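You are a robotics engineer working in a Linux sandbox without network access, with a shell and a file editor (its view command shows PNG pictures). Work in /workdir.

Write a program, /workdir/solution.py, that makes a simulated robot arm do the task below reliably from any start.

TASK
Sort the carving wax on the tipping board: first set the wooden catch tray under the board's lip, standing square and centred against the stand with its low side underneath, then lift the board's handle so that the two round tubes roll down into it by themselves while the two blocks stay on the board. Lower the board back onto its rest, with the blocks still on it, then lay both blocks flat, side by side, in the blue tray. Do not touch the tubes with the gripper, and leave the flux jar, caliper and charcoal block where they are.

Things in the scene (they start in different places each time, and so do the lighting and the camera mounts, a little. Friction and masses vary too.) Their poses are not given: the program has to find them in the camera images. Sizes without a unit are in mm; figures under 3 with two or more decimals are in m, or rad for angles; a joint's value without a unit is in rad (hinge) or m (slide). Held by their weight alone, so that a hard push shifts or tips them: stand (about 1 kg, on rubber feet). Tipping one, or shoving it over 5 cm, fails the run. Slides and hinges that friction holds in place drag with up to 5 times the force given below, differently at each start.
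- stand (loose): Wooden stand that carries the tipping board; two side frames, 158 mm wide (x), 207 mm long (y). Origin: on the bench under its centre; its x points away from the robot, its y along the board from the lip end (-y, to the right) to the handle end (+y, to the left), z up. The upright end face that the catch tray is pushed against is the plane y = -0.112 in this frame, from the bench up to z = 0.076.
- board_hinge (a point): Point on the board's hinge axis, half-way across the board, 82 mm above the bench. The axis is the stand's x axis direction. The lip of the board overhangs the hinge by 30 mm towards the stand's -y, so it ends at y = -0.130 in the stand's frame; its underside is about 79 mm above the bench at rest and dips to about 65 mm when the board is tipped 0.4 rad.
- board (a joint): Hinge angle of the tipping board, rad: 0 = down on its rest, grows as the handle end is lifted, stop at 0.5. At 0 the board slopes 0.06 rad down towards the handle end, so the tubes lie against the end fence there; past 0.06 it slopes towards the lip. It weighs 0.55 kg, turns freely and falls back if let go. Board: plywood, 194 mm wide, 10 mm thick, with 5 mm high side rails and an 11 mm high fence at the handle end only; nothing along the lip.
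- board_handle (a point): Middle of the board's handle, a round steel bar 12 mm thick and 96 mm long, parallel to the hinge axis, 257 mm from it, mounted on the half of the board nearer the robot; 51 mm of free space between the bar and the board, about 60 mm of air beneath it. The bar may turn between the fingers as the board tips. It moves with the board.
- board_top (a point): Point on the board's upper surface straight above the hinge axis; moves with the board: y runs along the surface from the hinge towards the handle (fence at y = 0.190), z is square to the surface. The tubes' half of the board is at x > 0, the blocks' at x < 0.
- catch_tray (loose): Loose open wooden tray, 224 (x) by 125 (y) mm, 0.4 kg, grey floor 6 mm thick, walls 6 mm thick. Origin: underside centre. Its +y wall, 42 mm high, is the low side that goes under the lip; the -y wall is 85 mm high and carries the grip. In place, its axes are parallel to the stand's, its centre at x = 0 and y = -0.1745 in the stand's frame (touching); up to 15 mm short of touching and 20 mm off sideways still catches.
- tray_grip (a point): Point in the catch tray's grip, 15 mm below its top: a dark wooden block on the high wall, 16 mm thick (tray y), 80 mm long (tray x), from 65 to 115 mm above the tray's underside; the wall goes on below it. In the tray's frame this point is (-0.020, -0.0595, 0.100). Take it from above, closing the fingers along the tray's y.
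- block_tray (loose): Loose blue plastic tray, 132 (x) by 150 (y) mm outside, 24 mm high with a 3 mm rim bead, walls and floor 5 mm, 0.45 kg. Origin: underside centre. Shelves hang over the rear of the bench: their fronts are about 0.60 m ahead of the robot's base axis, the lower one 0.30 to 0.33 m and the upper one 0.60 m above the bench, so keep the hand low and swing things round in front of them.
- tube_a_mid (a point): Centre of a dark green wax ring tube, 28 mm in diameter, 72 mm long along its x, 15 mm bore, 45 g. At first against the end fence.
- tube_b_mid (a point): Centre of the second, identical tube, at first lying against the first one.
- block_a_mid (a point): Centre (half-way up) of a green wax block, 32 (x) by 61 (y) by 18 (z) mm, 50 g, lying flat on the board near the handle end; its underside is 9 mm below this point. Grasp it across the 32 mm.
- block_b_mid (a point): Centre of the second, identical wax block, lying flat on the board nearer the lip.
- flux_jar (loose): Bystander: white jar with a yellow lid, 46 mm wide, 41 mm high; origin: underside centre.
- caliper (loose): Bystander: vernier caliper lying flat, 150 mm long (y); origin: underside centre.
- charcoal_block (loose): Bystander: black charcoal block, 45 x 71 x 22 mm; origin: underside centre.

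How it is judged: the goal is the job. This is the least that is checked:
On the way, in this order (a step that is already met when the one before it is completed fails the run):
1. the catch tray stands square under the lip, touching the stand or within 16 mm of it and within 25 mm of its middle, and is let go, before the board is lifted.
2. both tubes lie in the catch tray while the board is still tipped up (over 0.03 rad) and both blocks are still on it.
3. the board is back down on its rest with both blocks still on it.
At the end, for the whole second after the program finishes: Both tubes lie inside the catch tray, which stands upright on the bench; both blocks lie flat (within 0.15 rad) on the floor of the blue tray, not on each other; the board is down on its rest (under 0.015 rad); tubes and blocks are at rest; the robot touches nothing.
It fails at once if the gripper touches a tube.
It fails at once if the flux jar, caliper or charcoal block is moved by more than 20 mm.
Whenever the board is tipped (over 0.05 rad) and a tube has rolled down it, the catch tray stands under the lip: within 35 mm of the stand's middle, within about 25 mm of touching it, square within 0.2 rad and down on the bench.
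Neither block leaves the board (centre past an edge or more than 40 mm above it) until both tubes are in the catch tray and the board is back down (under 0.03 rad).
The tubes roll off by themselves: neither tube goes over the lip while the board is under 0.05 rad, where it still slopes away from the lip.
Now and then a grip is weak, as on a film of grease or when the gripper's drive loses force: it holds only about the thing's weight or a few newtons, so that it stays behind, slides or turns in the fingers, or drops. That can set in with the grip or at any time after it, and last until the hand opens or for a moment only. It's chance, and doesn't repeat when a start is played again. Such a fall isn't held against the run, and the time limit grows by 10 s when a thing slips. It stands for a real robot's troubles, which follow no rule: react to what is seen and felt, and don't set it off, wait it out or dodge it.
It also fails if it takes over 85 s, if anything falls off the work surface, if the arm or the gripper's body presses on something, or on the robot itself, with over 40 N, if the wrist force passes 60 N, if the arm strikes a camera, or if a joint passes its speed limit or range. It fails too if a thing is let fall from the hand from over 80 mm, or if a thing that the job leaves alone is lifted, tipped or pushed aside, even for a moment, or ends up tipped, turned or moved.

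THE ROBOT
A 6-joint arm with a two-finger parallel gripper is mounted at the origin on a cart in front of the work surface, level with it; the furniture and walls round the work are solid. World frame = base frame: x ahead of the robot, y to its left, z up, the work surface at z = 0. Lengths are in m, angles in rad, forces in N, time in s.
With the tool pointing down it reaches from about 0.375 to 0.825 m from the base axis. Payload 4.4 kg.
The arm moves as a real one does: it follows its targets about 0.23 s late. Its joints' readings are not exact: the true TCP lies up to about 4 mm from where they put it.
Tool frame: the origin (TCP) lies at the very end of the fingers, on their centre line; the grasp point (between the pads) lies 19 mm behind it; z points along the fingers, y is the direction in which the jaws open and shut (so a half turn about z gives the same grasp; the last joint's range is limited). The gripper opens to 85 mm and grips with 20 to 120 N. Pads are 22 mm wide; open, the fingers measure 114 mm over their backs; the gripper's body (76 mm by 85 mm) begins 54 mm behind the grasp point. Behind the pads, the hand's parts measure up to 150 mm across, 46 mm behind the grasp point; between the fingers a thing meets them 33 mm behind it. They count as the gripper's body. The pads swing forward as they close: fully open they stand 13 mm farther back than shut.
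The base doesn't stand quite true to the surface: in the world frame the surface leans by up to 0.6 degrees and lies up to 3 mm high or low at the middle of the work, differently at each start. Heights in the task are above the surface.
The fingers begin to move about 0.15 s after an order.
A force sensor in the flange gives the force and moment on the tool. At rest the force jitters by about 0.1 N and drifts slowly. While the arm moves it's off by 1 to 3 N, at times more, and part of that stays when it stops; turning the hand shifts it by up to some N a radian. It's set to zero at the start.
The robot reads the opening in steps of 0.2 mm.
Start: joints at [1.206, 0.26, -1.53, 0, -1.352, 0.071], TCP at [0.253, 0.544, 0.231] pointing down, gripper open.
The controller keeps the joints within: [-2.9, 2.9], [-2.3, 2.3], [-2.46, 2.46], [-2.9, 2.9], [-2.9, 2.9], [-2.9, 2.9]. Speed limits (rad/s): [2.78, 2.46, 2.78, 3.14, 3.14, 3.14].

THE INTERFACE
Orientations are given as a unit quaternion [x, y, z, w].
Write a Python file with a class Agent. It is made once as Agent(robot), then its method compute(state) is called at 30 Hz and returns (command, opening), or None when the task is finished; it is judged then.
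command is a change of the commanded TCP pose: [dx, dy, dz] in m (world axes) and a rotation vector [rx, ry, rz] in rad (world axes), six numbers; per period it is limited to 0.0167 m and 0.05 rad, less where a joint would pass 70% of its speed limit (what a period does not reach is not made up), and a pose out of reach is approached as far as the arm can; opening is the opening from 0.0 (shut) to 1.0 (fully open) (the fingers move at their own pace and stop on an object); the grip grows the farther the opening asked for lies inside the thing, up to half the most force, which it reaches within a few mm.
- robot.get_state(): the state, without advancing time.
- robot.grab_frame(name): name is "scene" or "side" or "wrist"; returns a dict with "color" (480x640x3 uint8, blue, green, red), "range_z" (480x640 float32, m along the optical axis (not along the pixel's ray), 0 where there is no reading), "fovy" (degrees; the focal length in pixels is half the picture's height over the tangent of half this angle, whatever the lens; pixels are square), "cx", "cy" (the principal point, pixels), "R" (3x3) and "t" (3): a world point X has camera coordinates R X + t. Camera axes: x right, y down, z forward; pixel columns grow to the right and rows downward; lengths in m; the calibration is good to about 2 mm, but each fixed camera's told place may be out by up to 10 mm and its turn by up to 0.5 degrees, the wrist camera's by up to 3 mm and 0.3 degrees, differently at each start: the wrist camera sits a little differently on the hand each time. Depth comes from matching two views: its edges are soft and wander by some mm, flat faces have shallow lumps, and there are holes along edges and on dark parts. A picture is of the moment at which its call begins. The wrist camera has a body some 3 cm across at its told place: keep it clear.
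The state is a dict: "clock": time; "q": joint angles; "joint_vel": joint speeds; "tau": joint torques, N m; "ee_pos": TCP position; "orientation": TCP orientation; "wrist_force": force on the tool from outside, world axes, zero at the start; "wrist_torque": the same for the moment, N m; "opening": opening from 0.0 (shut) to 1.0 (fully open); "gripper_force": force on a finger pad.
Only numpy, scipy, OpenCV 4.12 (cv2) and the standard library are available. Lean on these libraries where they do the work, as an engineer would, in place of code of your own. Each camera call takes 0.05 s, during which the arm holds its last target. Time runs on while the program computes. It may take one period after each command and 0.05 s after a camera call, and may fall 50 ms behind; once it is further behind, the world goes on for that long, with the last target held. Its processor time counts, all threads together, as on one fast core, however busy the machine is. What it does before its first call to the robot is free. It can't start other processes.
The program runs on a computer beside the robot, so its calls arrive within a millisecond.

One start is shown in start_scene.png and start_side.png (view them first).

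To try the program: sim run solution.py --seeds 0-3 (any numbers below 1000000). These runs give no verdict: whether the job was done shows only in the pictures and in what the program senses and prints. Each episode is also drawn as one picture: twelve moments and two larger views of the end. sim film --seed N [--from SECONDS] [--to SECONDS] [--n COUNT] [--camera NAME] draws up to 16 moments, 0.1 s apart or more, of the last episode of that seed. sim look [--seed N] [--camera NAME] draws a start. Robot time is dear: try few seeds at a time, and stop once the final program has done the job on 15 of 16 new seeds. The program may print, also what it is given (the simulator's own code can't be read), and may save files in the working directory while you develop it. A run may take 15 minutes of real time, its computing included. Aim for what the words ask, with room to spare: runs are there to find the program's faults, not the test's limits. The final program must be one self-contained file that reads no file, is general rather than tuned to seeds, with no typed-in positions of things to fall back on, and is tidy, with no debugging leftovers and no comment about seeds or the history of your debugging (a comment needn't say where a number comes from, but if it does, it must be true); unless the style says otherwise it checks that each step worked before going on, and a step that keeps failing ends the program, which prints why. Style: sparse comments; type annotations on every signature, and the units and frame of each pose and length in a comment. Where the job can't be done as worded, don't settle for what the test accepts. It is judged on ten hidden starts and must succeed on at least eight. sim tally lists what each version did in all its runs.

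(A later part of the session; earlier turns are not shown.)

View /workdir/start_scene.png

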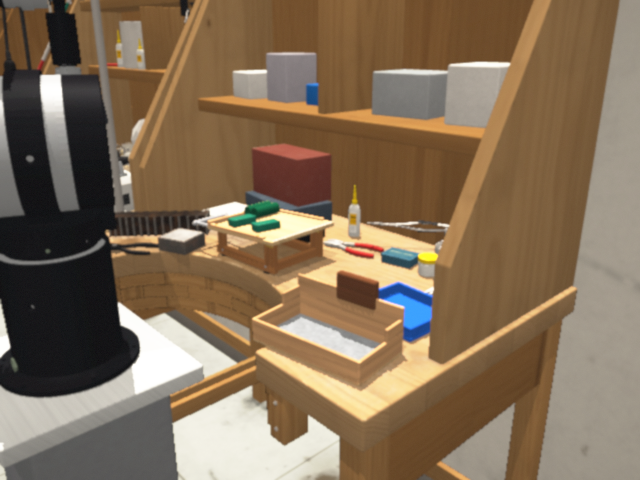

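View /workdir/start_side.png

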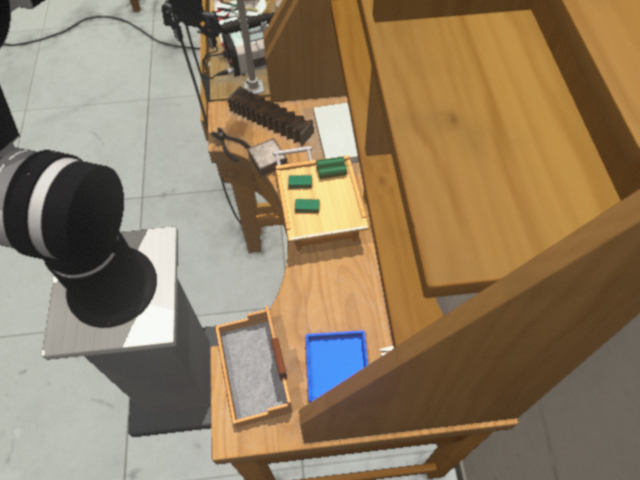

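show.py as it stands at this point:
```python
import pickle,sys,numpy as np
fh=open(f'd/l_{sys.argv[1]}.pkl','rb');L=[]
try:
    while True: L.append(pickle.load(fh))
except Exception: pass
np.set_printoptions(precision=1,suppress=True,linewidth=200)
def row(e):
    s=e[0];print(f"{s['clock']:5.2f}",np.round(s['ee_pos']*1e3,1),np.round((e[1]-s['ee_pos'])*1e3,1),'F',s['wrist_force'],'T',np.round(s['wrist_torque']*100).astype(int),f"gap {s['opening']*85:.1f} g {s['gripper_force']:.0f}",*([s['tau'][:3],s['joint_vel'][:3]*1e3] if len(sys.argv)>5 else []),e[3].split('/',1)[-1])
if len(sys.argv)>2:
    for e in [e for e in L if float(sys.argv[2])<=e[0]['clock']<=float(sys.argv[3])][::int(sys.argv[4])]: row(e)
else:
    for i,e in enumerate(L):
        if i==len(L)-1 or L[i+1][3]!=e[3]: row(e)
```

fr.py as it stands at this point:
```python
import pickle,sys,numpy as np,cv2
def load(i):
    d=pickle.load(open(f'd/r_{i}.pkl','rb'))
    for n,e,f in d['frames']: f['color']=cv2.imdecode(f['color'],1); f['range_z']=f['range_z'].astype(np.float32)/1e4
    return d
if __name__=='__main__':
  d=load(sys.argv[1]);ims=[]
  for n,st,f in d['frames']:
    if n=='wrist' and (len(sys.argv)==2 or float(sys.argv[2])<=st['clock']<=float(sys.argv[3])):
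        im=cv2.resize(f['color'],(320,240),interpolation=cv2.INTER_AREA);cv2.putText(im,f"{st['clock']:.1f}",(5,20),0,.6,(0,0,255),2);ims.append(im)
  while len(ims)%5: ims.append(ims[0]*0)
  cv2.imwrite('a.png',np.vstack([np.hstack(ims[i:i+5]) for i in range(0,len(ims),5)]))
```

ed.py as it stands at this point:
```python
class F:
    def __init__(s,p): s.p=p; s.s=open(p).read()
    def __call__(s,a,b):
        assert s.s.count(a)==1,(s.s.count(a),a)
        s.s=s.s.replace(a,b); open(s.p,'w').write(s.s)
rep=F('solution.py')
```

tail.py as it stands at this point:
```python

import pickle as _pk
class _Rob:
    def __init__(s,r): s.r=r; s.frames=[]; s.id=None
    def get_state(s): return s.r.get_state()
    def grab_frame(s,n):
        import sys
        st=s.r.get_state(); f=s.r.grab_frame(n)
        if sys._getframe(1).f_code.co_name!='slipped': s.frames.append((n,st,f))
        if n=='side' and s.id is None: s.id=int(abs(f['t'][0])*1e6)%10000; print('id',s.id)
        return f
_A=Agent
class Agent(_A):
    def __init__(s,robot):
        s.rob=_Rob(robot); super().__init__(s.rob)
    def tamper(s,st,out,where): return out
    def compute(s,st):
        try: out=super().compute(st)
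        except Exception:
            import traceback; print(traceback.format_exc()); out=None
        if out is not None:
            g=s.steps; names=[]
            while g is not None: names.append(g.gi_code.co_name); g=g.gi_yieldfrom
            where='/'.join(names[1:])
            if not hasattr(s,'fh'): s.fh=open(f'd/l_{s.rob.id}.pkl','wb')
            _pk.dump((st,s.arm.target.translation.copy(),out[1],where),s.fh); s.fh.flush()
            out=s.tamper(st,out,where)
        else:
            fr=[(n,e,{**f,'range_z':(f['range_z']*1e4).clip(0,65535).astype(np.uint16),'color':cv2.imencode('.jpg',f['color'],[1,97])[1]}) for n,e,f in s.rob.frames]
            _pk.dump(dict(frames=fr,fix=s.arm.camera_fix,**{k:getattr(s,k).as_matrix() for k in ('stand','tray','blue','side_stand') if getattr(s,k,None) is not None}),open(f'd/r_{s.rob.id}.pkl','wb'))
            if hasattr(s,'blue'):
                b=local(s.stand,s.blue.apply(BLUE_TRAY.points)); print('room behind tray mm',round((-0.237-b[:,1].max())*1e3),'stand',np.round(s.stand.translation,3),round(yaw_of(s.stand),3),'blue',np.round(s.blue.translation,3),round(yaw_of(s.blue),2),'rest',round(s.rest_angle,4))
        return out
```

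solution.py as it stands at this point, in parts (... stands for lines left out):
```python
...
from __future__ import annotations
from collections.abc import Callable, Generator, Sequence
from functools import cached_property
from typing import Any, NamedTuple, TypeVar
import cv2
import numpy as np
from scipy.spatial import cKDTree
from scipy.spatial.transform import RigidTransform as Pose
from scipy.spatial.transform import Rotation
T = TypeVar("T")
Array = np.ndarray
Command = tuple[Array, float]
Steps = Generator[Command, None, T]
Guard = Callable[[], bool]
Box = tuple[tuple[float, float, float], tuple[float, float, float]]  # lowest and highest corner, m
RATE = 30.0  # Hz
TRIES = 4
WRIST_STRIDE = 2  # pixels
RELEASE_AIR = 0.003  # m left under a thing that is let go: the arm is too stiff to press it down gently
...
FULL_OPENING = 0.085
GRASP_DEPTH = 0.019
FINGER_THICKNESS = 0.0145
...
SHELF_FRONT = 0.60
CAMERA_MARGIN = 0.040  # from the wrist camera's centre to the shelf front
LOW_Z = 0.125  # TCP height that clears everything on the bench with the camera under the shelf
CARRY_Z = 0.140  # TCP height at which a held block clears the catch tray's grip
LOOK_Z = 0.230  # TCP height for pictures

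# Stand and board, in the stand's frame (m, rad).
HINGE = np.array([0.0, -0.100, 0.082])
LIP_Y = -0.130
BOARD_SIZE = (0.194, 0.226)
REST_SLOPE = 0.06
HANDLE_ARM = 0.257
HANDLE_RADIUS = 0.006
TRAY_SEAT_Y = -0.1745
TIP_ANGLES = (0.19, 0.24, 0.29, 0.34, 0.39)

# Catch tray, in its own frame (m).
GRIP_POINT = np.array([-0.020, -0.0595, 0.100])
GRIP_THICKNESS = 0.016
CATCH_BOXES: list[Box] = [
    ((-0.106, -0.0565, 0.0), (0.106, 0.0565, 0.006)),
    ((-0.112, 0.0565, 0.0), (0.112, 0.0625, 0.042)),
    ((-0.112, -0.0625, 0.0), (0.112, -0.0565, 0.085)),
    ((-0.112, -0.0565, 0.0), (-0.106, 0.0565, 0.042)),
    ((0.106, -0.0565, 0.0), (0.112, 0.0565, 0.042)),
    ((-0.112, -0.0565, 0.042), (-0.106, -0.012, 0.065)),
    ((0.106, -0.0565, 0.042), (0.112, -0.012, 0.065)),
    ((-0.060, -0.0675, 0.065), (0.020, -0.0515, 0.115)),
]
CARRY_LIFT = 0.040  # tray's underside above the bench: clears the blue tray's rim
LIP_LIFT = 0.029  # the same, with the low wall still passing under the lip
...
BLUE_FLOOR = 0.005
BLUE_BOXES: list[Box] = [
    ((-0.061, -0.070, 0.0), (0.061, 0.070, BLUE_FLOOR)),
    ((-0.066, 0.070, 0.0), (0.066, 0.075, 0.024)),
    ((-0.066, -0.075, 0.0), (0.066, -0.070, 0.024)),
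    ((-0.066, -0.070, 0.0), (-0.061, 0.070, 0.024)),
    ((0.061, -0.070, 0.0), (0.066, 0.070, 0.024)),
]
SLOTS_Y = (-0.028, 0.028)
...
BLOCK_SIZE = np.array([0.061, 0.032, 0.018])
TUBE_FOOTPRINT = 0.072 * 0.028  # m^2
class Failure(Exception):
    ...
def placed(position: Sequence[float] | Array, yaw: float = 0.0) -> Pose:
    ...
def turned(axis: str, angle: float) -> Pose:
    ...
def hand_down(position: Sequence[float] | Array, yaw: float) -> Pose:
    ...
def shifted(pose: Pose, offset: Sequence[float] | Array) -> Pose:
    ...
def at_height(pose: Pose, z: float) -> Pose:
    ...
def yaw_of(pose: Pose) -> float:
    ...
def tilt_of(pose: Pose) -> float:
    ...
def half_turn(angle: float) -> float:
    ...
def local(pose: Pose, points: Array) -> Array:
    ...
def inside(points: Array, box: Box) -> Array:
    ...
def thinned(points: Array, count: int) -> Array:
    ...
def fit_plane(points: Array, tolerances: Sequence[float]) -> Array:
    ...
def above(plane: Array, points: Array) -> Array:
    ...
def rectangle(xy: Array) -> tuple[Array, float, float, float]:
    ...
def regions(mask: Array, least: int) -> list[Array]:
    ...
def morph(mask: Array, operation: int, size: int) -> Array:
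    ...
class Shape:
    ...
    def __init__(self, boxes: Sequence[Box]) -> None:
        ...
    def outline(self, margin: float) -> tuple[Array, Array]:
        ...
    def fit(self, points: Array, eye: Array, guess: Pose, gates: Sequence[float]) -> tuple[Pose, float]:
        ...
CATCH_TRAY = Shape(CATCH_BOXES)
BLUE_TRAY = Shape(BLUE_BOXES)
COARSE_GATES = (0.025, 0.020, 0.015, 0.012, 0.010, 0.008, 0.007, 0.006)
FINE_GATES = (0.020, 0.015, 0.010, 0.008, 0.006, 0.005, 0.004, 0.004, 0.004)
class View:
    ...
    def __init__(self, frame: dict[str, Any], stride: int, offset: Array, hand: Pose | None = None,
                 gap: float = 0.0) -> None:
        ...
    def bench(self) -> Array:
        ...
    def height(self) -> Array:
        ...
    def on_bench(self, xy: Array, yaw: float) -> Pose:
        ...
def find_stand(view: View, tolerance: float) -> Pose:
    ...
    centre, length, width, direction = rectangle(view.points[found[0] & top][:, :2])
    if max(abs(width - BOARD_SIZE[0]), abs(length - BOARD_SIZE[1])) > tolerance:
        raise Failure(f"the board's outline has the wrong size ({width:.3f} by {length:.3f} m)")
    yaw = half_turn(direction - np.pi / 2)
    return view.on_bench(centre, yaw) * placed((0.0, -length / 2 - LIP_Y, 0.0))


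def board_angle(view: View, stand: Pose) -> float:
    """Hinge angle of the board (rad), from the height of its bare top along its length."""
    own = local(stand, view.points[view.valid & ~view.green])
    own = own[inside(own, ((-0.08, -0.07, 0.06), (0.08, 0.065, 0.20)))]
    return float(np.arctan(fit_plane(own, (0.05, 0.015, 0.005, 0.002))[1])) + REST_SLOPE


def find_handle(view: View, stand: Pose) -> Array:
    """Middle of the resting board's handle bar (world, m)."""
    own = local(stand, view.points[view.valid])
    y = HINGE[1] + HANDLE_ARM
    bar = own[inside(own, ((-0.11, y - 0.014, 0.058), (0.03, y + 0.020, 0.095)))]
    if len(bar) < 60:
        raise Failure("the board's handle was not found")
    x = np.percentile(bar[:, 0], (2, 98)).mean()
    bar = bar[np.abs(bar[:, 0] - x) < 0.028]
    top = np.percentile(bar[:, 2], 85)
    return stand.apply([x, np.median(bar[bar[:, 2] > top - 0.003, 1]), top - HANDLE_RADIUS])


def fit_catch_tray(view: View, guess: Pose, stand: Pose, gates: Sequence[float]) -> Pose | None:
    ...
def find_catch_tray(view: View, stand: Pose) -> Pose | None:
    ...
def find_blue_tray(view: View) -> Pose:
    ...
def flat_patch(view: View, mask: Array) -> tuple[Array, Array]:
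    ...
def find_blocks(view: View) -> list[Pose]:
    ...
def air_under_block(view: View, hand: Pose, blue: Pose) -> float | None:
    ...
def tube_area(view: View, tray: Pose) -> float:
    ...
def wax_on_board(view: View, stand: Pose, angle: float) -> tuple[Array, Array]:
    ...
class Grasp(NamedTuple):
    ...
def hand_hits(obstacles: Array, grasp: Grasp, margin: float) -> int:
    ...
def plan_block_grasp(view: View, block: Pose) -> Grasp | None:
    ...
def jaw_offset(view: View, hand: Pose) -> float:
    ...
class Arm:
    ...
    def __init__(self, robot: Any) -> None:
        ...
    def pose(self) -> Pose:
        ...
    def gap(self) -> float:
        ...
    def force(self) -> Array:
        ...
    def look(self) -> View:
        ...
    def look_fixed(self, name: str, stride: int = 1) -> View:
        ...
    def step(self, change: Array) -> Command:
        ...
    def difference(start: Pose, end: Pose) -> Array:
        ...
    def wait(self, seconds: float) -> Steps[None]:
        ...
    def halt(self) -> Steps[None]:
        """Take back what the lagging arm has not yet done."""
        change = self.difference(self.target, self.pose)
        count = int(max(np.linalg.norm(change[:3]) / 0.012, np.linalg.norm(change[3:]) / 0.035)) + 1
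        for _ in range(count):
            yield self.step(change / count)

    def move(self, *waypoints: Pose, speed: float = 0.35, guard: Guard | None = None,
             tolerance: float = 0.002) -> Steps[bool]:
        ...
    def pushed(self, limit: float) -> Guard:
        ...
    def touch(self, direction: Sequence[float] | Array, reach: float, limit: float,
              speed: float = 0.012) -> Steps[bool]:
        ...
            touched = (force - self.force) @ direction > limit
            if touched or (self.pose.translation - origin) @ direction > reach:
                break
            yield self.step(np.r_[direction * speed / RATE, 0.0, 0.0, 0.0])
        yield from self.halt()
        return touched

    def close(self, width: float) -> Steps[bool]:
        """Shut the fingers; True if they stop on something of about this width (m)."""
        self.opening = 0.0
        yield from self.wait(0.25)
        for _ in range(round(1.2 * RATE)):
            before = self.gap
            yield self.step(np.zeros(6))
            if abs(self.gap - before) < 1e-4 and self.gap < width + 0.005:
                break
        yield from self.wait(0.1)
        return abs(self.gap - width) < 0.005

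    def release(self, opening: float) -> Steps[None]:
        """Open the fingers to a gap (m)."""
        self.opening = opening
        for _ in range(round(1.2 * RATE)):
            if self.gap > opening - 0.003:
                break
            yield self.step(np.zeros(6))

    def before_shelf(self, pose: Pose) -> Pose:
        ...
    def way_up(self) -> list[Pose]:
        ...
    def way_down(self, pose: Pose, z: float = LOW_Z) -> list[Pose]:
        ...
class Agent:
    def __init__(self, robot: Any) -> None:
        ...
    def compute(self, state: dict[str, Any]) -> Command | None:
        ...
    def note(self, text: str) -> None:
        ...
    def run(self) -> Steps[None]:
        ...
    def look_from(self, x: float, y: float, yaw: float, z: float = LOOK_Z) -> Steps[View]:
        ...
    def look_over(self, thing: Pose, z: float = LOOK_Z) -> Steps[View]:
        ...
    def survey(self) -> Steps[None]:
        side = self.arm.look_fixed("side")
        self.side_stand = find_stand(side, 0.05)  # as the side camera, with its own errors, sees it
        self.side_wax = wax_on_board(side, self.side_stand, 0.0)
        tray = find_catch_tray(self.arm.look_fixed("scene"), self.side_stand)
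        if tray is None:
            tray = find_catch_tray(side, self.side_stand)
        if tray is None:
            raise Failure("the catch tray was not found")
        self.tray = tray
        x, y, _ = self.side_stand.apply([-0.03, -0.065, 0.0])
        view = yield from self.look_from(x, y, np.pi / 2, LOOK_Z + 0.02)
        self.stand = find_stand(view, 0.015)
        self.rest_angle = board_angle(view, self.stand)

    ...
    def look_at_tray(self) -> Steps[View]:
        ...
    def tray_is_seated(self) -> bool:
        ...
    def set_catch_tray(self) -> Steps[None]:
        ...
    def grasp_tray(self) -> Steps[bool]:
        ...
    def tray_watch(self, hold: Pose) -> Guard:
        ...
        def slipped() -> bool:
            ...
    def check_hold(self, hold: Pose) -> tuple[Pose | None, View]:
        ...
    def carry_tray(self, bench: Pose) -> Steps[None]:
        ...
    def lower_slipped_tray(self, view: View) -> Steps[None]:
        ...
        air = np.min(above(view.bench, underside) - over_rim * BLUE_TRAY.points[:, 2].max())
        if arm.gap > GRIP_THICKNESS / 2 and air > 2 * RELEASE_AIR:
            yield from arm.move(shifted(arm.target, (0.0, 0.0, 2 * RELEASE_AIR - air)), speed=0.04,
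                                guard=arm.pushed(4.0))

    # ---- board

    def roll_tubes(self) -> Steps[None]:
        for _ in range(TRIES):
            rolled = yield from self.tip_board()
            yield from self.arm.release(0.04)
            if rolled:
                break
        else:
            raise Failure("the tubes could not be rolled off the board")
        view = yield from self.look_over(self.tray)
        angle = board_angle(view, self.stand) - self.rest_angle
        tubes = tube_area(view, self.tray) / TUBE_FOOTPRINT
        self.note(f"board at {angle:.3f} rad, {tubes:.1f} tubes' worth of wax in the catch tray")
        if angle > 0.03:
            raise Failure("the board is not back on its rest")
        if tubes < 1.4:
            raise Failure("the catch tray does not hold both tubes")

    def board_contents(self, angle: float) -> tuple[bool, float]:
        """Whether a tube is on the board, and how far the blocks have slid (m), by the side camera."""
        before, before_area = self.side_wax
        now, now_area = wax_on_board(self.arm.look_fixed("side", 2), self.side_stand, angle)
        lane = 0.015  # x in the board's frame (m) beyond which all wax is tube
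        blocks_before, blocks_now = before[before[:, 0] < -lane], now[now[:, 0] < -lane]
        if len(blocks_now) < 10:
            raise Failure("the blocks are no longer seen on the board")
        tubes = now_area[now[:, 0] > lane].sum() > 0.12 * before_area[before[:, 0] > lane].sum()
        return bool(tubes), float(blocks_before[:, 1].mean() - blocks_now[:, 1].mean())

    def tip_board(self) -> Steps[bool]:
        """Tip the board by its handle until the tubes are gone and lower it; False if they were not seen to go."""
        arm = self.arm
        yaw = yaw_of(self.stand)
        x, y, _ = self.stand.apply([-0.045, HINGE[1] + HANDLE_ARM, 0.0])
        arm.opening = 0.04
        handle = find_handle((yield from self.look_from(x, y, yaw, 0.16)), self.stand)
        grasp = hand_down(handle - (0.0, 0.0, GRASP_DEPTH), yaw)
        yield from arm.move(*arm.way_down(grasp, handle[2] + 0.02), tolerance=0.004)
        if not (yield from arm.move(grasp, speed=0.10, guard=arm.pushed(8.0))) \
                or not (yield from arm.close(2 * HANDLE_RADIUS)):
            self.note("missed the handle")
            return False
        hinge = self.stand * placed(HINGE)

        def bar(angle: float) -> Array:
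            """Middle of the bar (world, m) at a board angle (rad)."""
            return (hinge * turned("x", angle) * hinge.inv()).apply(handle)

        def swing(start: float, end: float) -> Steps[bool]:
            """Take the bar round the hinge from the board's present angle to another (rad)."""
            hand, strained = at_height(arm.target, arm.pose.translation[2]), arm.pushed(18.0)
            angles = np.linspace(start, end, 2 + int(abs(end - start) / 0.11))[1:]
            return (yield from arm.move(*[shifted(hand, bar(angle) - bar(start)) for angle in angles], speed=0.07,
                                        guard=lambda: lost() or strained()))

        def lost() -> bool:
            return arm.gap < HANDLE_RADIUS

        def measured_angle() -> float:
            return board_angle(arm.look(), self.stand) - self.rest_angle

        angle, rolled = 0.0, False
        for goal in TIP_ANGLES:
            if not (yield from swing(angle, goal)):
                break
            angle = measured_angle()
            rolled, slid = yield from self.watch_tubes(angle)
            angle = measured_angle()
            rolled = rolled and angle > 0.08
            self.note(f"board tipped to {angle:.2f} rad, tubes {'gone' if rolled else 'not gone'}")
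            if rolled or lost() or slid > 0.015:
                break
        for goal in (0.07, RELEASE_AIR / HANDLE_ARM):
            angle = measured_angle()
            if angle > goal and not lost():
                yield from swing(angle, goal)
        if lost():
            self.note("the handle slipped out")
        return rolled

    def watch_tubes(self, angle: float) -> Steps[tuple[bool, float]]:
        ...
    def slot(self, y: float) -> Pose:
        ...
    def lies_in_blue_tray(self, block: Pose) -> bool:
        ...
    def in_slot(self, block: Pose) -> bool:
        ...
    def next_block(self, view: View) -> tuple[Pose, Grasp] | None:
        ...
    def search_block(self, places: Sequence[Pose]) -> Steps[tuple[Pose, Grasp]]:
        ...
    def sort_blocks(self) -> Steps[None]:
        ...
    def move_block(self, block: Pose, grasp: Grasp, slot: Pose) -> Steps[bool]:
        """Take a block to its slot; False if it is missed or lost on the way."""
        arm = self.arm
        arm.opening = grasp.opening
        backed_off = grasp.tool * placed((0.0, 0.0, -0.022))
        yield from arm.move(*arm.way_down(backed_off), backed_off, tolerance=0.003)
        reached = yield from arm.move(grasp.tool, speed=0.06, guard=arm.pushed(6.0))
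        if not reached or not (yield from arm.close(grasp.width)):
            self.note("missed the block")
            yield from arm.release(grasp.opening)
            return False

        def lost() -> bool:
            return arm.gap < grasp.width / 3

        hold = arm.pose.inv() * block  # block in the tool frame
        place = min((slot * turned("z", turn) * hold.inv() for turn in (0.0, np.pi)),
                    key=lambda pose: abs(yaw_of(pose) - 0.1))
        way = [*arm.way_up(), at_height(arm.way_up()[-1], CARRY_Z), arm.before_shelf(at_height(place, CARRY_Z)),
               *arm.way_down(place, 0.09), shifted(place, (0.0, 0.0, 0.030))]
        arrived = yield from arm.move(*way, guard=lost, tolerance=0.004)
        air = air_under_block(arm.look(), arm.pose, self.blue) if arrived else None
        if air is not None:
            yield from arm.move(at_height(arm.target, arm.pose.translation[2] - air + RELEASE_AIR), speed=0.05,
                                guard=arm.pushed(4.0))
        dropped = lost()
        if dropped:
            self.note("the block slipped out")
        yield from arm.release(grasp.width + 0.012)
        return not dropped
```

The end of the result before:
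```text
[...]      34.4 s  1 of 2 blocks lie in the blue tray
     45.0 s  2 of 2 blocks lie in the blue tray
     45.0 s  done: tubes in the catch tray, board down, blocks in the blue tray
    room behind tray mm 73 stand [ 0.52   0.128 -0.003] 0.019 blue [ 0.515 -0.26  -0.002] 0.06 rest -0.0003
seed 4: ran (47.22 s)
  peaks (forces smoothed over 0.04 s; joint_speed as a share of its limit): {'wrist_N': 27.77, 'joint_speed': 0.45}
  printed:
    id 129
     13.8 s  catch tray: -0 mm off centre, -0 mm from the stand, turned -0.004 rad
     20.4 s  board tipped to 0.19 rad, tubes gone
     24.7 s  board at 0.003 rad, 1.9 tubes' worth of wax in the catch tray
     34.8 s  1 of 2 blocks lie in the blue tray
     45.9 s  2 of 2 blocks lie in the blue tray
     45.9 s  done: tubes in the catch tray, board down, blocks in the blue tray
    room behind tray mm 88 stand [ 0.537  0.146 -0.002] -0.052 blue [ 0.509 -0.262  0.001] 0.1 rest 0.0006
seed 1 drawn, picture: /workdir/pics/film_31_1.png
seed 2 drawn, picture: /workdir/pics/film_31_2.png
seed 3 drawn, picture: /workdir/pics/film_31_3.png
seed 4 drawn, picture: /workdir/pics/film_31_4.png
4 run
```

```bash
cd /workdir; cat > inj.py <<'E'

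_B=Agent
PLAN={6935:dict(tray=-0.24,handle=0.075,block=-0.02),6715:dict(tray=-0.19,handle=0.095,block=-0.13),2890:dict(tray=-0.15,handle=None,block=-0.22),129:dict(tray=-0.27,handle=-0.085,block=0.03)}
class Agent(_B):
    until=0;done=()
    def tamper(s,st,out,where):
        p=PLAN[s.rob.id];x,y,z=st['ee_pos'];t=st['clock'];hit=None
        if out[1]==0 and st['gripper_force']>20:
            if 'carry_tray' in where and z>.11 and y>p['tray']: hit='tray'
            if 'swing' in where and p['handle'] and (z>p['handle']>0 or (p['handle']<0 and out[0][2]<0 and z<-p['handle'])): hit='handle'
            if 'move_block' in where and y<p['block']: hit='block'
        if hit and hit not in s.done:
            s.done+=(hit,);s.until=t+.3;s.w=st['opening']+.08;print('INJECT',hit,round(t,1))
        return (out[0],s.w) if t<s.until else out
E
cat solution.py tail.py inj.py > devi.py; sim run devi.py --seeds 1-4
```

```text
seed 1: ran (70.43 s, 0.12 s of it while the program computed)
  peaks (forces smoothed over 0.04 s; joint_speed as a share of its limit): {'wrist_N': 38.14, 'joint_speed': 0.49}
  printed:
    id 6935
      8.1 s  the catch tray slipped
      9.7 s  catch tray: -222 mm off centre, 257 mm from the stand, turned 1.685 rad
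    INJECT tray 14.0
     14.9 s  the catch tray slipped
     16.3 s  catch tray: -137 mm off centre, 161 mm from the stand, turned 0.984 rad
     25.6 s  catch tray: 0 mm off centre, -2 mm from the stand, turned 0.000 rad
    INJECT handle 30.4
     31.0 s  the handle slipped out
     36.6 s  board tipped to 0.20 rad, tubes gone
     40.6 s  board at 0.001 rad, 1.8 tubes' worth of wax in the catch tray
    INJECT block 45.9
     46.7 s  the block slipped out
     47.8 s  0 of 2 blocks lie in the blue tray
     58.1 s  1 of 2 blocks lie in the blue tray
     69.1 s  2 of 2 blocks lie in the blue tray
     69.1 s  done: tubes in the catch tray, board down, blocks in the blue tray
    room behind tray mm 111 stand [ 0.528  0.17  -0.002] 0.079 blue [ 0.516 -0.261  0.001] 0.0 rest 0.0013
seed 2: ran (59.56 s, 0.07 s of it while the program computed)
  peaks (forces smoothed over 0.04 s; joint_speed as a share of its limit): {'wrist_N': 34.11, 'joint_speed': 0.45}
  printed:
    id 6715
    INJECT tray 10.0
     10.7 s  the catch tray slipped
     12.3 s  catch tray: -31 mm off centre, 62 mm from the stand, turned 0.303 rad
     20.6 s  catch tray: 1 mm off centre, -4 mm from the stand, turned -0.003 rad
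     27.0 s  board tipped to 0.19 rad, tubes gone
    INJECT handle 27.0
     27.6 s  the handle slipped out
     30.3 s  board at -0.002 rad, 2.0 tubes' worth of wax in the catch tray
    INJECT block 35.6
     36.3 s  the block slipped out
     37.7 s  1 of 2 blocks lie in the blue tray
     47.7 s  1 of 2 blocks lie in the blue tray
     58.2 s  2 of 2 blocks lie in the blue tray
     58.2 s  done: tubes in the catch tray, board down, blocks in the blue tray
    room behind tray mm 66 stand [ 0.526  0.129 -0.004] -0.058 blue [ 0.501 -0.255 -0.004] 0.05 rest 0.0007
seed 3: ran (64.4 s)
  peaks (forces smoothed over 0.04 s; joint_speed as a share of its limit): {'wrist_N': 37.48, 'joint_speed': 0.45}
  printed:
    id 2890
    INJECT tray 10.0
     10.6 s  the catch tray slipped
     12.4 s  catch tray: -6 mm off centre, 49 mm from the stand, turned -0.069 rad
     20.4 s  catch tray: -0 mm off centre, -1 mm from the stand, turned 0.003 rad
     26.8 s  board tipped to 0.19 rad, tubes gone
     30.8 s  board at 0.004 rad, 1.9 tubes' worth of wax in the catch tray
    INJECT block 36.3
     37.1 s  the block slipped out
     38.9 s  1 of 2 blocks lie in the blue tray
     47.9 s  1 of 2 blocks lie in the blue tray
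     52.9 s  the block slipped out
     63.0 s  2 of 2 blocks lie in the blue tray
     63.0 s  done: tubes in the catch tray, board down, blocks in the blue tray
    room behind tray mm 74 stand [ 0.52   0.129 -0.003] 0.015 blue [ 0.516 -0.26  -0.002] 0.06 rest 0.0001
seed 4: ran (56.77 s, 0.05 s of it while the program computed)
  peaks (forces smoothed over 0.04 s; joint_speed as a share of its limit): {'wrist_N': 27.26, 'joint_speed': 0.45}
  printed:
    id 129
    INJECT tray 8.1
      8.8 s  the catch tray slipped
     10.4 s  catch tray: -166 mm off centre, 201 mm from the stand, turned 1.333 rad
     19.6 s  catch tray: -0 mm off centre, 0 mm from the stand, turned -0.005 rad
     26.1 s  board tipped to 0.19 rad, tubes gone
    INJECT handle 27.0
     30.4 s  board at 0.003 rad, 1.9 tubes' worth of wax in the catch tray
    INJECT block 35.6
     36.4 s  the block slipped out
     37.7 s  0 of 2 blocks lie in the blue tray
     50.7 s  1 of 2 blocks lie in the blue tray
    Stopped: no block was found that can be grasped.
    room behind tray mm 88 stand [ 0.537  0.146 -0.002] -0.052 blue [ 0.508 -0.262  0.001] 0.1 rest 0.0006
seed 1 drawn, picture: /workdir/pics/film_35_1.png
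seed 2 drawn, picture: /workdir/pics/film_35_2.png
seed 3 drawn, picture: /workdir/pics/film_35_3.png
seed 4 drawn, picture: /workdir/pics/film_35_4.png
4 run
```

```bash
cd /workdir; python3 show.py 6935 6.5 8.6 3; echo; python3 show.py 2890 51.3 53 3; cat > pk.py <<'E'
import pickle,sys,numpy as np
for i in sys.argv[1:]:
    fh=open(f'd/l_{i}.pkl','rb');L=[]
    try:
        while True: L.append(pickle.load(fh))
    except Exception: pass
    F=np.array([np.linalg.norm(e[0]['wrist_force']) for e in L]);out=[];k=0
    while k<len(L):
        if F[k]>20:
            j=k+np.argmax(F[k:k+30]);out.append(f"{L[j][0]['clock']:.1f}s {F[j]:.0f}N {L[j][3].split('/',1)[-1]}");k+=45
        k+=1
    print(i,out)
E
python3 pk.py 6935 6715 2890 129; python3 fr.py 129 30 60
```

View /workdir/a.png

```text
 6.53 [ 406.6 -284.4   81.7] [ 1.3 -1.1 -0.7] F [ 2.5  2.5 -0.3] T [ 2 -2 -4] gap 50.0 g 0 grasp_tray/close/wait
 6.62 [ 407.5 -284.9   81.5] [ 0.5 -0.6 -0.4] F [2.5 3.1 0.2] T [ 2 -2 -4] gap 50.0 g 0 grasp_tray/close/wait
 6.72 [ 407.9 -285.2   81.5] [ 0.  -0.3 -0.4] F [2.1 2.8 0.3] T [ 2 -2 -2] gap 44.1 g 0 grasp_tray/close/wait
 6.83 [ 408.1 -285.3   81.5] [-0.2 -0.2 -0.4] F [2.  3.1 0.3] T [ 4 -3 -3] gap 29.3 g 0 grasp_tray/close
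 6.92 [ 408.4 -285.4   81.6] [-0.4 -0.1 -0.6] F [ 4.  12.7 16.2] T [163 -83 -12] gap 15.2 g 60 grasp_tray/close
 7.03 [ 408.5 -285.4   81.6] [-0.5 -0.1 -0.5] F [ 3.3  0.8 18.7] T [-30 -39  -9] gap 15.2 g 61 grasp_tray/close/wait
 7.22 [ 408.4 -285.3   81.4] [-0.3 -0.1  6.1] F [ 2.8  3.  -2.1] T [  9 -33  -5] gap 15.6 g 32 carry_tray/move
 7.33 [ 408.4 -285.3   81.5] [-0.   0.  20.3] F [ 2.5  3.1 -2.1] T [ 10 -31  -5] gap 15.6 g 28 carry_tray/move
 7.42 [ 407.8 -285.    83.5] [ 0.9 -0.2 32.6] F [ 3.6  2.3 -2.7] T [  4 -70  -6] gap 15.6 g 26 carry_tray/move
 7.58 [ 403.3 -282.5   95.9] [ 5.5 -2.5 26.6] F [ 1.2  2.8 -1.9] T [  6 -13  -4] gap 15.6 g 18 carry_tray/move
 7.67 [ 405.5 -283.9  109.1] [ 3.3 -1.2 13.4] F [ 1.3  2.  -2. ] T [ 2  9 -1] gap 14.8 g 27 carry_tray/move
 7.78 [ 409.5 -286.1  120.3] [-1.2  0.6 -3.1] F [2.2 2.5 1.2] T [ 0 -4 -3] gap 3.8 g 0 carry_tray/wait
 7.88 [ 411.1 -286.8  123.9] [-2.7  1.3 -6.7] F [ 2.4  2.7 -0.2] T [ 2 -4 -2] gap 0.0 g 0 carry_tray/wait
 7.97 [ 411.1 -286.8  123.8] [-2.7  1.3 -6.6] F [ 2.1  2.7 -0.2] T [ 1 -1 -4] gap 0.0 g 0 carry_tray/wait
 8.07 [ 410.7 -286.6  122.9] [-2.4  1.1 -5.7] F [1.7 3.3 0.3] T [ 3 -1 -3] gap 0.0 g 0 release
 8.22 [ 409.9 -286.2  120.9] [-1.6  0.7 -3.7] F [2.  3.  0.2] T [ 3 -1 -3] gap 0.0 g 0 release
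 8.32 [ 409.4 -285.8  119.4] [-1.   0.3 -2.2] F [2.1 2.7 0.3] T [ 2 -3 -3] gap 5.9 g 0 release
 8.43 [ 408.5 -285.3  118.3] [-0.1 -0.1 -1.1] F [ 1.7  2.7 -0. ] T [ 2 -1 -2] gap 20.7 g 0 release
 8.53 [ 408.2 -285.2  117.8] [ 0.2 -0.3 -0.6] F [1.8 3.  0.1] T [ 3 -2 -3] gap 35.5 g 0 release

51.32 [478.5 164.7 106.3] [ -1.6  -0.3 -10.4] F [ 0.5 -1.4 -0.3] T [-2  0 -1] gap 48.0 g 0 move_block/move
51.42 [478.7 164.9 104.3] [ -1.7  -0.5 -14.3] F [ 0.2 -1.4  0.2] T [ 0  0 -2] gap 48.0 g 0 move_block/move
51.52 [478.4 164.8  99.9] [ -1.4  -0.4 -14.9] F [ 0.5 -1.6 -0.3] T [-1  0 -2] gap 48.0 g 0 move_block/move
51.62 [477.6 164.4  93.9] [ -0.6  -0.1 -11.7] F [-0.  -0.9 -0.3] T [-1  1 -1] gap 48.0 g 0 move_block/move
51.72 [476.7 164.1  87.9] [ 0.2  0.3 -5.9] F [ 1.  -1.3  0.1] T [-3 -1 -1] gap 48.0 g 0 move_block/move
51.82 [476.2 163.8  83.8] [ 0.8  0.5 -1.8] F [ 0.8 -1.4 -0.3] T [-2  0  0] gap 48.0 g 0 move_block/move
51.92 [476.4 163.9  82.4] [ 0.6  0.4 -0.4] F [ 0.8 -1.8 -0.4] T [-3  0 -1] gap 48.0 g 0 move_block/close/wait
52.02 [476.9 164.1  82.4] [ 0.1  0.2 -0.4] F [ 0.2 -1.3 -0.3] T [-1 -1 -1] gap 46.5 g 0 move_block/close/wait
52.12 [477.1 164.2  82.4] [-0.2  0.1 -0.4] F [ 0.5 -0.7  0. ] T [-7  0  0] gap 32.2 g 1 move_block/close
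52.22 [477.2 164.3  82.5] [-0.2  0.1 -0.5] F [-6.1 -1.3 26.9] T [-19 120  -7] gap 30.2 g 59 move_block/close/wait
52.32 [477.3 164.3  82.4] [-0.3  0.1  2.3] F [-0.2 -2.7  6.3] T [-46   8  -2] gap 30.0 g 61 move_block/move
52.42 [477.3 164.3  82.4] [-0.3  0.1 13.8] F [ 0.3 -1.4 -0.3] T [-4 -3  0] gap 31.7 g 6 move_block/move
52.52 [477.3 164.3  82.6] [-0.3  0.  28.2] F [ 1.  -0.5 -0.8] T [ 1 -6  0] gap 31.7 g 4 move_block/move
52.62 [472.8 162.3  86.3] [ 4.2  2.  35.9] F [ 0.3 -1.  -2. ] T [-3  0 -1] gap 31.7 g 4 move_block/move
52.72 [471.2 161.6  97.2] [ 5.8  2.8 32.6] F [ 0.6 -1.3 -1. ] T [-5  3 -1] gap 26.7 g 0 move_block/move
52.82 [475.3 163.4 113.6] [ 0.8  0.5 10.8] F [ 0.8 -0.8 -0.2] T [-2  0 -1] gap 10.6 g 0 move_block/move/halt
52.92 [479.4 165.2 127.5] [ -4.1  -1.8 -13.9] F [ 0.2 -0.8  1.9] T [-1  2 -1] gap 0.0 g 0 move_block/release
6935 ['6.9s 21N grasp_tray/close', '14.3s 31N carry_tray/move/halt', '44.1s 32N move_block/close', '52.2s 43N move_block/close', '62.7s 28N move_block/move']
6715 ['7.4s 20N carry_tray/move', '33.7s 30N move_block/close', '41.4s 38N move_block/close', '51.8s 28N move_block/close']
2890 ['6.9s 24N grasp_tray/close/wait', '14.9s 22N grasp_tray/close', '34.2s 30N move_block/close', '42.3s 40N move_block/close', '52.1s 28N move_block/close', '56.7s 28N move_block/close/wait']
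129 ['12.7s 21N grasp_tray/close/wait', '27.6s 31N tip_board/swing/move/halt', '34.0s 29N move_block/close', '44.2s 26N move_block/move']
```

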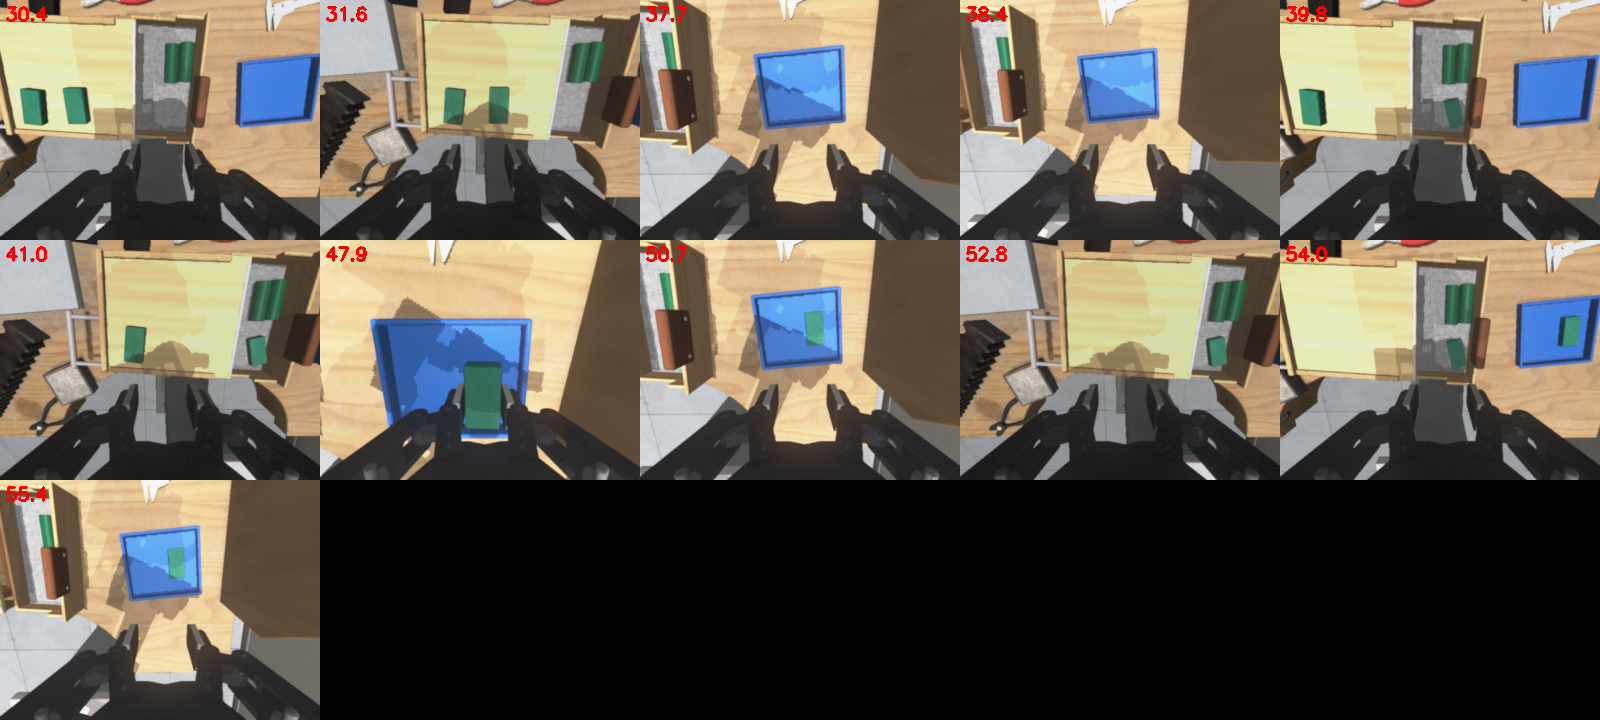

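```bash
cd /workdir; cat > t4.py <<'E'
from solution import *
from fr import load
for i in (6935,6715,2890,129):
    d=load(i);st=Pose.from_matrix(d['stand']);o=[]
    for n,e,f in d['frames']:
        if n=='wrist' and e['ee_pos'][1]>.25 and e['clock']>1 and e['ee_pos'][2]<.12:
            h=Pose.from_components(e['ee_pos'],Rotation.from_quat(e['orientation']));v=View(f,2,h.rotation.apply(d['fix']),h,e['opening']*.085)
            p=local(st,v.points[v.valid&~v.green]);p=p[inside(p,((-0.08, -0.07, 0.06), (0.08, 0.065, 0.20)))]-HINGE
            a=np.median(np.arctan2(p[:,2],p[:,1])-.005/np.hypot(p[:,1],p[:,2]))+.06
            z=local(st,e['ee_pos'])[2]+.019-.0675
            o.append((round(z/.257,3),round(board_angle(v,st),3),round(a,3),round(e['opening']*85)))
    print(np.array(o).tolist())
E
python3 t4.py
```

```text
[[0.191, 0.029, 0.012, 1.0], [0.191, 0.039, 0.012, 0.0], [0.192, 0.214, 0.196, 10.0], [0.193, 0.204, 0.196, 10.0], [0.193, 0.204, 0.196, 10.0], [0.063, 0.024, 0.069, 10.0]]
[[0.189, 0.177, 0.199, 10.0], [0.197, 0.188, 0.204, 10.0], [0.197, 0.19, 0.204, 10.0], [0.157, -0.001, 0.017, 0.0]]
[[0.183, 0.178, 0.189, 10.0], [0.191, 0.192, 0.196, 10.0], [0.191, 0.191, 0.196, 10.0], [0.071, 0.07, 0.074, 10.0]]
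[[0.186, 0.182, 0.19, 10.0], [0.194, 0.19, 0.197, 10.0], [0.194, 0.189, 0.197, 10.0], [0.077, 0.073, 0.079, 10.0]]
```

```bash
cd /workdir; python3 - <<'E'
from ed import *
def between(a,b): i=rep.s.index(a); return rep.s[i:rep.s.index(b,i)]
rep(between("def board_angle","def find_handle"),'''def board_angle(view: View, stand: Pose) -> float:
    """Hinge angle of the board (rad), from the height of its bare top towards the handle end."""
    own = local(stand, view.points[view.valid & ~view.green]) - HINGE
    _, y, z = own[inside(own, ((-0.08, 0.08, -0.025), (0.08, 0.165, 0.10)))].T
    if len(y) < 50:
        raise Failure("the board is not in view")
    return float(np.median(np.arctan2(z, y) - BOARD_TOP / np.hypot(y, z))) + REST_SLOPE


''')
rep("REST_SLOPE = 0.06\n","BOARD_TOP = 0.005  # over the hinge axis\nREST_SLOPE = 0.06\n")
rep("        self.rest_angle = board_angle(view, self.stand)\n","")
rep(between("    def roll_tubes","    def board_contents"),'''    def roll_tubes(self) -> Steps[None]:
        for _ in range(TRIES):
            rolled = yield from self.tip_board()
            yield from self.arm.release(0.04)
            if not rolled:
                continue
            view = yield from self.look_over(self.tray)
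            angle = board_angle(view, view.on_bench(self.stand.translation, yaw_of(self.stand)))
            tubes = tube_area(view, self.tray) / TUBE_FOOTPRINT
            self.note(f"board at {angle:.3f} rad, {tubes:.1f} tubes' worth of wax in the catch tray")
            if angle < 0.035 and tubes > 1.4:
                return
        raise Failure("could not get both tubes into the catch tray and the board back on its rest")

''')
rep("""        hinge = self.stand * placed(HINGE)

""","""        hinge = self.stand * placed(HINGE)
        at_rest = board_angle(arm.look(), self.stand)

""")
rep("board_angle(arm.look(), self.stand) - self.rest_angle","board_angle(arm.look(), self.stand) - at_rest")
rep('''        """Take back what the lagging arm has not yet done."""
        change = self.difference(self.target, self.pose)
''','''        """Take back what the lagging arm has not yet done, but for a little of a lift, so as not to sink again."""
        change = self.difference(self.target, self.pose)
        change[2] += np.clip(-change[2], 0.0, 0.012)
''')
rep(between("    def close(","    def release("),'''    def close(self, width: float, squeeze: float = FULL_OPENING) -> Steps[bool]:
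        """Close to squeeze (m) inside a thing's width (m); True if the fingers stop on something that wide."""
        self.opening = max(0.0, width - squeeze)
        yield from self.wait(0.25)
        for _ in range(round(1.2 * RATE)):
            before = self.gap
            yield self.step(np.zeros(6))
            if abs(self.gap - before) < 1e-4 and self.gap < width + 0.005:
                break
        yield from self.wait(0.1)
        return abs(self.gap - width) < 0.005 and self.state["gripper_force"] > 1.0

''')
rep("arm.close(grasp.width))","arm.close(grasp.width, 0.002))")
rep('''        way = [*arm.way_up(), at_height''','''        yield from arm.move(shifted(arm.target, (0.0, 0.0, 0.015)), tolerance=0.012)
        arm.opening = 0.0  # only now, as a full squeeze presses the block down
        way = [*arm.way_up(), at_height''')
rep(between("        arrived = yield from arm.move(*way, guard=lost","        dropped = lost()"),'''        if (yield from arm.move(*way, guard=lost, tolerance=0.004)):
            air = air_under_block(arm.look(), arm.pose, self.blue)
            if air is not None:
                z = max(arm.pose.translation[2] - air + RELEASE_AIR, place.translation[2] - 0.001)
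                yield from arm.move(at_height(arm.target, z), speed=0.05, guard=arm.pushed(4.0))
''')
E
sed -i "s/,'rest',round(s.rest_angle,4))/)/" tail.py
cat solution.py tail.py > dev.py; sim run dev.py --seeds 5-8 | tee o.txt; python3 pk.py $(grep -oP '^\s+id \K\d+' o.txt); python3 show.py 2452 | grep -E 'close|release'
```

```text
seed 5: ran (48.5 s)
  peaks (forces smoothed over 0.04 s; joint_speed as a share of its limit): {'wrist_N': 22.54, 'joint_speed': 0.48}
  printed:
    id 2452
     14.2 s  catch tray: -1 mm off centre, 0 mm from the stand, turned 0.002 rad
     20.8 s  board tipped to 0.19 rad, tubes gone
     25.1 s  board at -0.002 rad, 1.9 tubes' worth of wax in the catch tray
     35.5 s  1 of 2 blocks lie in the blue tray
     47.1 s  2 of 2 blocks lie in the blue tray
     47.1 s  done: tubes in the catch tray, board down, blocks in the blue tray
    room behind tray mm 99 stand [ 0.534  0.163 -0.002] -0.037 blue [ 0.513 -0.255 -0.004] 0.08
seed 6: ran (52.57 s, 0.1 s of it while the program computed)
  peaks (forces smoothed over 0.04 s; joint_speed as a share of its limit): {'wrist_N': 28.78, 'joint_speed': 0.46}
  printed:
    id 5682
     14.4 s  catch tray: 0 mm off centre, -1 mm from the stand, turned -0.007 rad
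     21.1 s  board tipped to 0.19 rad, tubes gone
     25.4 s  board at -0.003 rad, 1.9 tubes' worth of wax in the catch tray
     35.4 s  1 of 2 blocks lie in the blue tray
     40.6 s  the block slipped out
     51.2 s  2 of 2 blocks lie in the blue tray
     51.2 s  done: tubes in the catch tray, board down, blocks in the blue tray
    room behind tray mm 80 stand [0.53  0.135 0.002] 0.001 blue [ 0.513 -0.261  0.003] 0.07
seed 7: ran (55.28 s)
  peaks (forces smoothed over 0.04 s; joint_speed as a share of its limit): {'wrist_N': 19.37, 'joint_speed': 0.49}
  printed:
    id 6594
      9.7 s  the catch tray slipped
     12.1 s  catch tray: -123 mm off centre, 203 mm from the stand, turned 1.059 rad
     21.2 s  catch tray: -0 mm off centre, -0 mm from the stand, turned -0.007 rad
     27.8 s  board tipped to 0.19 rad, tubes gone
     32.1 s  board at -0.004 rad, 1.9 tubes' worth of wax in the catch tray
     42.5 s  1 of 2 blocks lie in the blue tray
     53.9 s  2 of 2 blocks lie in the blue tray
     53.9 s  done: tubes in the catch tray, board down, blocks in the blue tray
    room behind tray mm 111 stand [0.531 0.167 0.002] -0.034 blue [ 0.501 -0.263  0.001] 0.09
seed 8: ran (47.34 s, 0.07 s of it while the program computed)
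  peaks (forces smoothed over 0.04 s; joint_speed as a share of its limit): {'wrist_N': 19.41, 'joint_speed': 0.48}
  printed:
    id 9221
     14.2 s  catch tray: -1 mm off centre, 1 mm from the stand, turned 0.003 rad
     20.6 s  board tipped to 0.19 rad, tubes gone
     24.6 s  board at -0.007 rad, 1.9 tubes' worth of wax in the catch tray
     34.7 s  1 of 2 blocks lie in the blue tray
     46.0 s  2 of 2 blocks lie in the blue tray
     46.0 s  done: tubes in the catch tray, board down, blocks in the blue tray
    room behind tray mm 125 stand [ 0.526  0.174 -0.   ] 0.049 blue [ 0.497 -0.269  0.003] -0.02
seed 5 drawn, picture: /workdir/pics/film_39_5.png
seed 6 drawn, picture: /workdir/pics/film_39_6.png
seed 7 drawn, picture: /workdir/pics/film_39_7.png
seed 8 drawn, picture: /workdir/pics/film_39_8.png
4 run
2452 ['7.3s 22N carry_tray/move', '28.7s 23N move_block/move']
5682 ['7.0s 31N grasp_tray/close', '28.9s 21N move_block/close/wait']
6594 ['7.0s 22N grasp_tray/close', '14.3s 30N grasp_tray/close', '35.8s 20N move_block/move']
9221 ['7.0s 23N grasp_tray/close', '28.2s 21N move_block/move', '39.3s 22N move_block/move']
 6.88 [ 395.1 -304.9   75.7] [-0.3 -0.1 -1.1] F [-0.4 -0.8  0. ] T [-6  2  2] gap 39.2 g 0 grasp_tray/close/wait
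 7.05 [ 395.2 -304.9   75.7] [-0.4 -0.1 -1. ] F [-4.8  4.4 14.1] T [76 53 20] gap 15.2 g 59 grasp_tray/close
 7.15 [ 395.2 -304.9   75.6] [-0.4 -0.1 -1. ] F [-1.7 -1.8 21.8] T [-23  13  14] gap 15.2 g 61 grasp_tray/close/wait
12.65 [505.1 -69.2  80.9] [-0.  -1.   0.7] F [ 3.2 -1.4  0. ] T [ -7 -19  -9] gap 45.8 g 0 release
18.15 [497.1 319.8  47.2] [-0.   0.  -0.2] F [ 3.2 -1.6  0.1] T [-11 -20  -8] gap 29.3 g 0 tip_board/close/wait
18.32 [497.3 320.1  47.3] [-0.3 -0.2 -0.2] F [0.  2.5 5.8] T [61 35 -1] gap 9.9 g 58 tip_board/close
18.42 [497.4 320.1  47.3] [-0.3 -0.2 -0.2] F [-0.   2.7  6.2] T [62 37 -2] gap 9.9 g 58 tip_board/close/wait
22.62 [496.6 320.1  50.5] [ 0.5 -0.1  0.5] F [ 3.2 -1.2  0.6] T [ -5 -19  -9] gap 35.5 g 0 release
28.48 [490.  121.1  87.2] [ 0.3 -0.3 -0.2] F [ 3.5 -1.7  0.4] T [ -8 -22 -12] gap 37.4 g 0 move_block/close/wait
28.55 [490.1 121.1  87.3] [ 0.2 -0.4 -0.2] F [-2.4 -1.1 22. ] T [-15  98 -16] gap 31.0 g 40 move_block/close
28.65 [490.1 121.1  87.3] [ 0.2 -0.3 -0.2] F [-2.6 -1.2 22.3] T [-18 102 -18] gap 31.0 g 41 move_block/close/wait
33.87 [ 515.4 -282.1   10.3] [-0.3 -0.2 -1.2] F [ 3.5 -0.7  0.4] T [ -5 -21  -9] gap 40.8 g 0 move_block/release
40.10 [493.2 204.4  82.8] [ 0.2 -0.2 -0.2] F [ 2.8 -1.1 -0. ] T [ -5 -17  -6] gap 37.4 g 0 move_block/close/wait
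40.17 [493.3 204.4  82.8] [ 0.  -0.3 -0.3] F [-1.8 -0.1 18.8] T [-7 71 -9] gap 31.0 g 40 move_block/close
40.27 [493.3 204.4  82.8] [ 0.  -0.3 -0.3] F [-2.1 -0.2 19.1] T [-5 74 -9] gap 31.0 g 41 move_block/close/wait
45.58 [ 511.3 -226.4   10.3] [-0.3 -0.1 -1.2] F [ 3.1 -0.9  0.3] T [ -5 -17  -7] gap 40.8 g 0 move_block/release
```

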